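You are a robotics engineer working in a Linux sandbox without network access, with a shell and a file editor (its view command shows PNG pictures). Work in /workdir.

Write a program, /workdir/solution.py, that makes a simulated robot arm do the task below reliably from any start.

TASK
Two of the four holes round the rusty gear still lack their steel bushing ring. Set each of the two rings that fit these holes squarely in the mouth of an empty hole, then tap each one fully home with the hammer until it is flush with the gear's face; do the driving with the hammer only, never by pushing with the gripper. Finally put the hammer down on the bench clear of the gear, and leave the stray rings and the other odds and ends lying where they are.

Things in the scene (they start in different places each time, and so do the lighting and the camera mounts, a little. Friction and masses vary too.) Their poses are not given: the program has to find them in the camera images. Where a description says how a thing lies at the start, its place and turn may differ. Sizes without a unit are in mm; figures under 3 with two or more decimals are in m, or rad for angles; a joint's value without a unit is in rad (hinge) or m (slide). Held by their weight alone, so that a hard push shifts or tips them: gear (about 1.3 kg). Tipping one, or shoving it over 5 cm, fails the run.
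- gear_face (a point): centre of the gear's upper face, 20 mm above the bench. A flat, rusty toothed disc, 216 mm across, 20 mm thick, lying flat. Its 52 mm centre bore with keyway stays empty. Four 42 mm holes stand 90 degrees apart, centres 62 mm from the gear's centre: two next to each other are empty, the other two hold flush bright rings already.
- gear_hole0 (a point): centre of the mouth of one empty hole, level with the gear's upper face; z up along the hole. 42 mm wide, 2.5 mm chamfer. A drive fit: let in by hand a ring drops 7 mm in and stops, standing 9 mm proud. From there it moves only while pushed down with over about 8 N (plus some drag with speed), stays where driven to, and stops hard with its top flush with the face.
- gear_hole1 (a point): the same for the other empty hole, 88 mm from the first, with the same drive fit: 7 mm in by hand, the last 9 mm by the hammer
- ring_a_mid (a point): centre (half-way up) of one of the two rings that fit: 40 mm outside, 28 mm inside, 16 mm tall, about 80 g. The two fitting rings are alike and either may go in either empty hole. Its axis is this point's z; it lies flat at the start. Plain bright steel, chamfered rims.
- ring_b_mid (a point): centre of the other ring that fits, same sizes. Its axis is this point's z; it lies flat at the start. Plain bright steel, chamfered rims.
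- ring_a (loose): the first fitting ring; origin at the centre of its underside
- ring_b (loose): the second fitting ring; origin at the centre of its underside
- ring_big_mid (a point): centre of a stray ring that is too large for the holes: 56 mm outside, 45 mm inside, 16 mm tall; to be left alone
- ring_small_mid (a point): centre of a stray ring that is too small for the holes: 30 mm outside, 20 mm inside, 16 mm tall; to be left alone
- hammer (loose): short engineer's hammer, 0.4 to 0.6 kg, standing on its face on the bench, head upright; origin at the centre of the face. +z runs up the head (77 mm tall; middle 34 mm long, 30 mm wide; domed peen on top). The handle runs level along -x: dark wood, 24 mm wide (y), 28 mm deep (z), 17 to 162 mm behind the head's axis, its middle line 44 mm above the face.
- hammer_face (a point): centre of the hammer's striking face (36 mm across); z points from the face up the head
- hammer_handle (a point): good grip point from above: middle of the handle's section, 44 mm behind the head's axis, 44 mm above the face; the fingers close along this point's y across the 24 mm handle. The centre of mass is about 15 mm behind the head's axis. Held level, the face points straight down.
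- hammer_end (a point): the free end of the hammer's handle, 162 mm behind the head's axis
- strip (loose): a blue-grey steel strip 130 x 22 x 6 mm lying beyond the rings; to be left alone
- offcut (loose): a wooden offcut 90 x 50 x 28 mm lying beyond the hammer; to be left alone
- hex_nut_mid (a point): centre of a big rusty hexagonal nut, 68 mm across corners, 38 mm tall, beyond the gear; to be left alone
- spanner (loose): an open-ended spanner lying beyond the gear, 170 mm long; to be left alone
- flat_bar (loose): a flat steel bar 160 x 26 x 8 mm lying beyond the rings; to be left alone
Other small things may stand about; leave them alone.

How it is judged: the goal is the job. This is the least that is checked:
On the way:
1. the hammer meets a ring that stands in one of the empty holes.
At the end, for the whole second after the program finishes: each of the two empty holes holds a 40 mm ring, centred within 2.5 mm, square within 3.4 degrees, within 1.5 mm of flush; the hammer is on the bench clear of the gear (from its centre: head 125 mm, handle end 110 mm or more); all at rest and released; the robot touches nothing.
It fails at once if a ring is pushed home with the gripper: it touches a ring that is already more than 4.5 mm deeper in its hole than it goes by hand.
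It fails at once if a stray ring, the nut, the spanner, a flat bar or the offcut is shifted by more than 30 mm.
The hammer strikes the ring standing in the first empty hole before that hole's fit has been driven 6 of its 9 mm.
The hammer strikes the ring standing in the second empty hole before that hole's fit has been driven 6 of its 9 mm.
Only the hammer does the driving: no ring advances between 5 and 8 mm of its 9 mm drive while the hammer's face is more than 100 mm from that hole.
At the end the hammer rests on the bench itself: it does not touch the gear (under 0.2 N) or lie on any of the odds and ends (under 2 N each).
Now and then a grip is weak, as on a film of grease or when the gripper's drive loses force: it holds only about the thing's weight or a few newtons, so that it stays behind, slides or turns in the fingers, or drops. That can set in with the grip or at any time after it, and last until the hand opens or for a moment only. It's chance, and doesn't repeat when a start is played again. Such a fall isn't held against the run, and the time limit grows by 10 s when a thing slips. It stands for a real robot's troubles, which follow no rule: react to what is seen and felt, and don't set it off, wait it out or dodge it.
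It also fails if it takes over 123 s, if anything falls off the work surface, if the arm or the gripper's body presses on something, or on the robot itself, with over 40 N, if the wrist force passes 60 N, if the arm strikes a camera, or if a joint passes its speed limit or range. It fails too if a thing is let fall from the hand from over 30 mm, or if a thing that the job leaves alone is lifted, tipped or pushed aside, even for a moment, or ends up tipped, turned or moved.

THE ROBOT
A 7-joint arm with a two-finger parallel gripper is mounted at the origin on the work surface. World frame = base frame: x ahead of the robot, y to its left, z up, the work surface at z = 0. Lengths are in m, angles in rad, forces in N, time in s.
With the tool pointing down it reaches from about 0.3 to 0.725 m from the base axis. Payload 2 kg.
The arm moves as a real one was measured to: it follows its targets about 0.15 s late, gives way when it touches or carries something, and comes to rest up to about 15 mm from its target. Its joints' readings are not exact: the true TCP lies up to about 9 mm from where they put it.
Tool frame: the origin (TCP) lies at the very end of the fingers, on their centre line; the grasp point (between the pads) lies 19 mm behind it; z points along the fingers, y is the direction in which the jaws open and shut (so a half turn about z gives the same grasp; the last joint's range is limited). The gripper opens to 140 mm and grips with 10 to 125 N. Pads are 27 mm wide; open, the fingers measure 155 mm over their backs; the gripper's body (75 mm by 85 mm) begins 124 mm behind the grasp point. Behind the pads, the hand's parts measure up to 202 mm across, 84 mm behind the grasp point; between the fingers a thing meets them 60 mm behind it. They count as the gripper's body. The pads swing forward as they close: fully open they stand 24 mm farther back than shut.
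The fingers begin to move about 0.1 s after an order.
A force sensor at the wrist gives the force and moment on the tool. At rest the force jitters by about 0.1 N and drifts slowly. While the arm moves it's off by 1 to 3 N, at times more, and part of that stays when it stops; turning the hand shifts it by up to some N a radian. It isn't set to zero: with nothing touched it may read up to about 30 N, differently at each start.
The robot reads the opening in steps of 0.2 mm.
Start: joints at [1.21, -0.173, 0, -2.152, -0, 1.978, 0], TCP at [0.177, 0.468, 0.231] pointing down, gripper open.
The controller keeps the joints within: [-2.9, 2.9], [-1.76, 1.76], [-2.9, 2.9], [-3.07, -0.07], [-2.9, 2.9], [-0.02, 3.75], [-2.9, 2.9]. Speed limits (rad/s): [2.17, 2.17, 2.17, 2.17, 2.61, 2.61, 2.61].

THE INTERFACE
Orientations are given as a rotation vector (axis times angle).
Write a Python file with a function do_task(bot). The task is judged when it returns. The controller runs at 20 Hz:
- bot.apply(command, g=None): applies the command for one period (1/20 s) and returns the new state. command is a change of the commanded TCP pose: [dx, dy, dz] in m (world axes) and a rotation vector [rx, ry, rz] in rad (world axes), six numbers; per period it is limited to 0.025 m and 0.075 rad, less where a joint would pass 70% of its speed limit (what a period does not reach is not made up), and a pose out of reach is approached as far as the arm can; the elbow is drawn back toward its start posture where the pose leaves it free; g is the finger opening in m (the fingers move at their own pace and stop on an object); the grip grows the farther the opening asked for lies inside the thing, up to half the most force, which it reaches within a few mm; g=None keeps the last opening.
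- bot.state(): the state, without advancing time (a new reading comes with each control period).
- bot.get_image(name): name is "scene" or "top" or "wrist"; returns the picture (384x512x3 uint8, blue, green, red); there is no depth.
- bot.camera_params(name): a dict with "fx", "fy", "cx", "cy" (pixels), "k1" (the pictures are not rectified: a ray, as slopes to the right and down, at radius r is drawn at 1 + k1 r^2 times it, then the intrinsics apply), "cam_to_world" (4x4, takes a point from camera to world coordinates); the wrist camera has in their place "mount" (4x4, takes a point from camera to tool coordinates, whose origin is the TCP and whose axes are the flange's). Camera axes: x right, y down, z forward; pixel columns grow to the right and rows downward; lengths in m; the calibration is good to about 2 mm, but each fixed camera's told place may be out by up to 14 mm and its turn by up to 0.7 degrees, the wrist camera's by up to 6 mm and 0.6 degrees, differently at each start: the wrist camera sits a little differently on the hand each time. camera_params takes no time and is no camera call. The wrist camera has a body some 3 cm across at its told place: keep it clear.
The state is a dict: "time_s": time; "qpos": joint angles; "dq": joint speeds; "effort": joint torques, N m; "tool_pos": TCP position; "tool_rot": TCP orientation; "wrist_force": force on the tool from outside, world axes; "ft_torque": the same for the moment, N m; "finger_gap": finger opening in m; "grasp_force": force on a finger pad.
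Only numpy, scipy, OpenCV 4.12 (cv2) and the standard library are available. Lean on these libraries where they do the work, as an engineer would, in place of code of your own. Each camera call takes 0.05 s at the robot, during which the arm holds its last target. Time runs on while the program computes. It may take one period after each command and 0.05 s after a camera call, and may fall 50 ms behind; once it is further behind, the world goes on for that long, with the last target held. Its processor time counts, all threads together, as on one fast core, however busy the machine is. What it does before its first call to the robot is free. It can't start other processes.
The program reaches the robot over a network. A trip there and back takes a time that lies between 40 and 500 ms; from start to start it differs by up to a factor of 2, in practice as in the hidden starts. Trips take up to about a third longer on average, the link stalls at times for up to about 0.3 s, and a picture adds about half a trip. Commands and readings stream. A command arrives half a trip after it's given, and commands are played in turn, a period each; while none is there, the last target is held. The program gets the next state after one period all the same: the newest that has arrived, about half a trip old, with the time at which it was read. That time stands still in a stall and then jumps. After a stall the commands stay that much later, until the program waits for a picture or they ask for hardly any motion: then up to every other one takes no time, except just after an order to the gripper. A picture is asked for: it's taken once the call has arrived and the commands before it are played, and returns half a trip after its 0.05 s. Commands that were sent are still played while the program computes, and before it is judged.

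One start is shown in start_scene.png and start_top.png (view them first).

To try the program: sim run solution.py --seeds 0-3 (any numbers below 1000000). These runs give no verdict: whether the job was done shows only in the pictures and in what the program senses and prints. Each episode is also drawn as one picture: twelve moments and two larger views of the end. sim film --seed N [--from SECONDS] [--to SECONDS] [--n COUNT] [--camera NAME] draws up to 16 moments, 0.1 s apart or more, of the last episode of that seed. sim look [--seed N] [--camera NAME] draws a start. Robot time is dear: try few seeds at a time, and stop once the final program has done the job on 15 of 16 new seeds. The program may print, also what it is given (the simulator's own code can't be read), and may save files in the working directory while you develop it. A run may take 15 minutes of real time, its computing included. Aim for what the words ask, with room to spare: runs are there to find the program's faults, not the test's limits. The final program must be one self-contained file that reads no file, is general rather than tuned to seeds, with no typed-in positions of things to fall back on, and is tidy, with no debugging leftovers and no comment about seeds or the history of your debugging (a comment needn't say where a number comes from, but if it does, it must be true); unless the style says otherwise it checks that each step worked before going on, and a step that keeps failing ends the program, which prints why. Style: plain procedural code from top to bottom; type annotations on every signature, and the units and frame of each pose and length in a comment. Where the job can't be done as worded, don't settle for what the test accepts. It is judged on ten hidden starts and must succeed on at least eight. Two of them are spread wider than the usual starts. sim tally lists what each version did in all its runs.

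View /workdir/start_scene.png

View /workdir/start_top.png

```bash
cd /workdir; ls -la; sim --help; nproc; python -V
```

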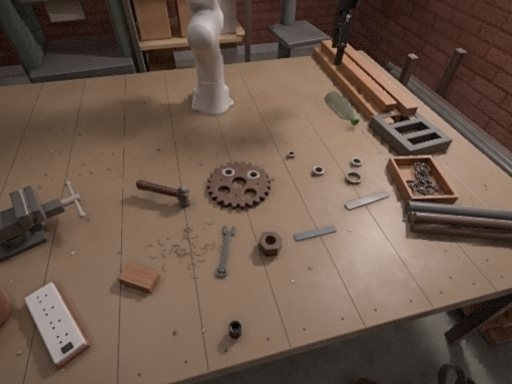

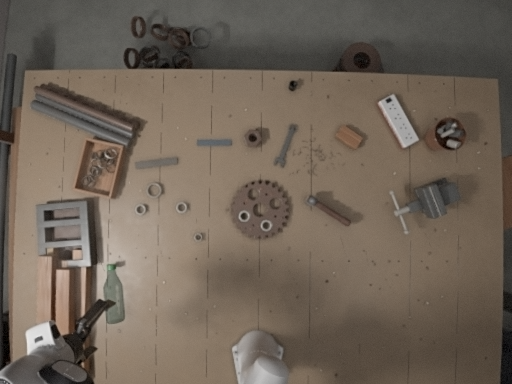

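```text
total 528
drwxr-xr-x  3 agent agent   4096 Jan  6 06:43 .
drwxr-xr-x 23 root  root    4096 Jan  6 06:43 ..
drwxr-xr-x  2 agent agent   4096 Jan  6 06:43 pics
-rw-r--r--  1 agent agent 274819 Jan  1  1970 start_scene.png
-rw-r--r--  1 agent agent 249666 Jan  1  1970 start_top.png
usage: sim [-h] {run,look,film,tally} ...

positional arguments:
  {run,look,film,tally}

options:
  -h, --help            show this help message and exit
4
Python 3.13.15
```

```bash
cd /workdir; for c in run look film tally; do sim $c --help; done; ls pics; for s in 1 2 3 4 5 6; do sim look --seed $s --camera top; done; sim look --seed 1 --camera wrist; ls pics
```

```text
usage: sim run [-h] [--seeds SEEDS] [--film] program

positional arguments:
  program

options:
  -h, --help     show this help message and exit
  --seeds SEEDS
  --film
usage: sim look [-h] [--seed SEED] [--camera CAMERA]

options:
  -h, --help       show this help message and exit
  --seed SEED
  --camera CAMERA
usage: sim film [-h] [--seed SEED] [--from START] [--to STOP] [--n N]
                [--camera CAMERA]

options:
  -h, --help       show this help message and exit
  --seed SEED
  --from START
  --to STOP
  --n N
  --camera CAMERA
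usage: sim tally [-h] [program]

positional arguments:
  program

options:
  -h, --help  show this help message and exit
picture: /workdir/pics/look_1.png
picture: /workdir/pics/look_2.png
picture: /workdir/pics/look_3.png
picture: /workdir/pics/look_4.png
picture: /workdir/pics/look_5.png
picture: /workdir/pics/look_6.png
picture: /workdir/pics/look_7.png
look_1.png
look_2.png
look_3.png
look_4.png
look_5.png
look_6.png
look_7.png
```

```bash
cd /workdir; python -c "
import cv2,numpy as np
im=[cv2.imread(f'pics/look_{i}.png') for i in range(1,8)]
print([i.shape for i in im])
cv2.imwrite('m.png',np.vstack([np.hstack(im[:3]),np.hstack(im[3:6])]))"
```

View /workdir/m.png

View /workdir/pics/look_7.png

```text
[(384, 512, 3), (384, 512, 3), (384, 512, 3), (384, 512, 3), (384, 512, 3), (384, 512, 3), (384, 512, 3)]
```

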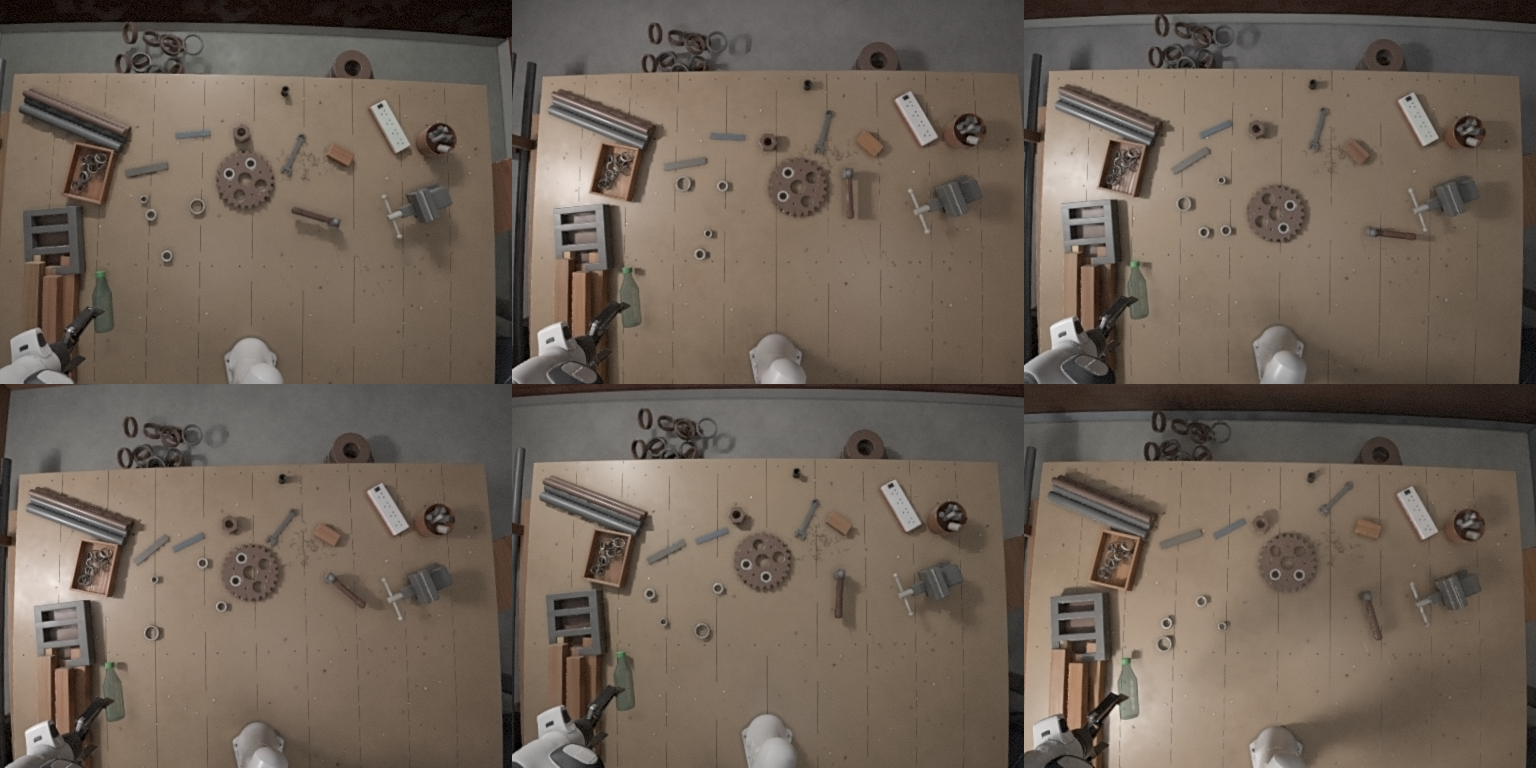

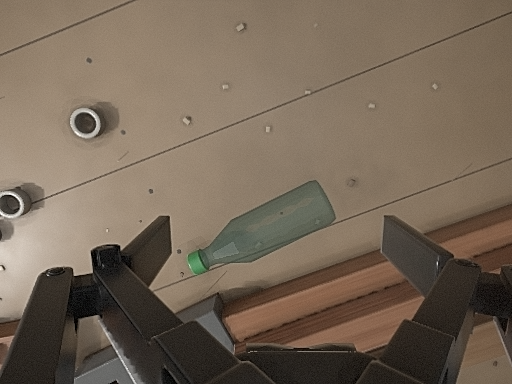

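```bash
cd /workdir; mkdir -p d; cat > ex1.py <<'E'
import numpy as np, cv2, pickle, time
from scipy.spatial.transform import Rotation as R
def do_task(bot):
    np.set_printoptions(precision=4,suppress=True,linewidth=150)
    s=bot.state(); print(s)
    cams={n:bot.camera_params(n) for n in ("top","scene","wrist")}; print(cams)
    log=[];pics=[]
    cmd=[np.array(s['tool_pos']),R.from_rotvec(s['tool_rot'])]
    print(cmd[1].as_matrix())
    def step(dp,dr,g=None):
        cmd[0]=cmd[0]+dp; cmd[1]=R.from_rotvec(dr)*cmd[1]
        s=bot.apply(np.r_[dp,dr],g); log.append((cmd[0].copy(),cmd[1].as_rotvec(),s)); return s
    def move(p,rot,g=None,v=0.3):
        d=np.array(p)-cmd[0]; r=(rot*cmd[1].inv()).as_rotvec()
        n=int(max(np.linalg.norm(d)/v,np.linalg.norm(r)/0.9)*20*1.5)+4
        u=np.linspace(0,1,n+1);u=u*u*(3-2*u)
        for k in np.diff(u): step(d*k,r*k,g)
        for _ in range(20): s=step(np.zeros(3),np.zeros(3),g)
        print(s['time_s'],np.array(s['tool_pos'])-cmd[0],(R.from_rotvec(s['tool_rot'])*cmd[1].inv()).as_rotvec(),np.array(s['wrist_force']),np.array(s['qpos']))
    def pic(n):
        t=bot.state()['time_s'];im=bot.get_image(n); s=bot.state(); pics.append((n,im,s)); print('pic',t,s['time_s'])
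    pic('top');pic('scene');pic('wrist')
    down=lambda a:R.from_euler('z',a)*R.from_euler('x',np.pi)
    r0=cmd[1]; a0=np.arctan2(r0.as_matrix()[1,0],r0.as_matrix()[0,0]); print(a0)
    move([0.45,0.25,0.22],down(a0-0.7));pic('wrist')
    move([0.45,0.25,0.10],down(a0-0.7),0.06);pic('wrist')
    move([0.53,0.0,0.22],down(a0-1.21),0.04);pic('wrist')
    move([0.53,0.0,0.10],down(a0-1.21),0.024);pic('wrist')
    move([0.53,0.0,0.10],down(a0-0.2),0.0);pic('wrist');pic('top');pic('scene')
    move([0.5,-0.25,0.22],down(a0-1.21),0.14);pic('wrist')
    move([0.5,-0.25,0.14],down(a0-1.21),0.14);pic('wrist')
    pickle.dump((cams,log,pics),open('d/ex1.pkl','wb'))
E
time sim run ex1.py --seeds 1
```

```text
seed 1: ran (22.02 s)
  peaks (forces smoothed over 0.04 s; joint_speed as a share of its limit): {'wrist_N': 2.3, 'joint_speed': 0.31}
  printed:
    {'time_s': 0.0, 'qpos': array([ 1.21  , -0.1733,  0.    , -2.1523,  0.    ,  1.9782, -0.    ]), 'dq': array([-0.0031, -0.0002,  0.0041,  0.0034,  0.0023,  0.0027,  0.0018]), 'effort': array([ -0.0453, -25.5263,  -0.1358,  24.1043,   0.6987,   2.6193,   0.0952]), 'tool_pos': array([0.1764, 0.4675, 0.2308]), 'tool_rot': array([ 2.5836,  1.7866, -0.001 ]), 'wrist_force': array([ 0.8772, -5.5326, -2.5174]), 'ft_torque': array([-0.0591,  0.0115, -0.0646]), 'grasp_force': 0.0, 'finger_gap': 0.14003000000000002}
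    {'top': {'fx': 322.5175038196175, 'fy': 322.5175038196175, 'cx': 256.33554234284617, 'cy': 188.06690914694803, 'k1': -0.06537771395073541, 'cam_to_world': array([[ 0.0146, -0.9969,  0.0775,  0.5148],
           [-0.9997, -0.0161, -0.0186,  0.024 ],
           [ 0.0198, -0.0772, -0.9968,  1.1882],
           [ 0.    ,  0.    ,  0.    ,  1.    ]])}, 'scene': {'fx': 315.99124263478814, 'fy': 315.99124263478814, 'cx': 252.96226644215062, 'cy': 191.224065703882, 'k1': 0.013797865096083555, 'cam_to_world': array([[ 0.2387,  0.7417, -0.6268,  1.2304],
           [ 0.9711, -0.1881,  0.1472, -0.1475],
           [-0.0087, -0.6438, -0.7652,  0.7751],
           [ 0.    ,  0.    ,  0.    ,  1.    ]])}, 'wrist': {'fx': 313.92133221879936, 'fy': 313.92133221879936, 'cx': 258.66819544489584, 'cy': 190.39421609642343, 'k1': 0.025392794328861986, 'mount': array([[ 0.0005,  0.9779,  0.2092, -0.0691],
           [-1.    ,  0.0004,  0.0007,  0.0157],
           [ 0.0006, -0.2092,  0.9779, -0.2236],
           [ 0.    ,  0.    ,  0.    ,  1.    ]])}}
    [[ 0.353   0.9356 -0.0003]
     [ 0.9356 -0.353  -0.0008]
     [-0.0008 -0.     -1.    ]]
    pic 0.0 0.25
    pic 0.25 0.6167
    pic 0.6167 0.975
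    1.210003394467816
    3.875 [-0.0039 -0.0039 -0.0003] [-0.0095  0.0042  0.0136] [ 0.389  -5.2712 -2.7686] [ 0.7402 -0.1327 -0.2228 -2.1317 -0.0389  1.9935  0.0119]
    pic 3.875 4.2417
    6.0417 [-0.0021 -0.0054 -0.0028] [-0.0265  0.0112 -0.0002] [ 0.332  -5.7172 -2.4576] [ 0.6374  0.0253 -0.1283 -2.2824 -0.0191  2.2847  0.0119]
    pic 6.0417 6.4167
    9.0167 [ 0.0021  0.0014 -0.0015] [ 0.0018 -0.0181  0.0067] [-0.0522 -5.5184 -2.6139] [ 0.2223 -0.0887 -0.2147 -2.0929 -0.0191  2.0242  0.0098]
    pic 9.0167 9.3833
    11.1833 [-0.0044 -0.0032 -0.003 ] [-0.0176  0.0227  0.0007] [ 0.1371 -5.5156 -2.4959] [ 0.124   0.0678 -0.1217 -2.2289 -0.0123  2.2734  0.0098]
    pic 11.1833 11.5333
    14.3917 [-0.0042 -0.0016 -0.0032] [-0.0122  0.0222 -0.0116] [ 0.8521 -5.4947 -2.6016] [ 0.042   0.0678 -0.039  -2.2289 -0.0123  2.2743 -0.9873]
    pic 14.3917 14.7583
    pic 14.7583 15.1083
    pic 15.1083 15.4667
    18.3167 [ 0.0009 -0.0025 -0.0014] [-0.0181 -0.0114  0.0166] [ 0.0585 -5.477  -2.4763] [-0.2998 -0.0008 -0.161  -1.9916 -0.0123  2.0092 -0.4722]
    pic 18.3167 18.6917
    20.2417 [-0.0046 -0.0009 -0.0038] [-0.0039  0.0274  0.014 ] [-0.0411 -5.5899 -2.6013] [-0.3631  0.097  -0.0995 -2.0795 -0.0074  2.1533 -0.4721]
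    pic 20.2417 20.6083
seed 1 drawn, picture: /workdir/pics/film_1_1.png
1 run

real	0m27.478s
user	0m0.017s
sys	0m0.013s
```

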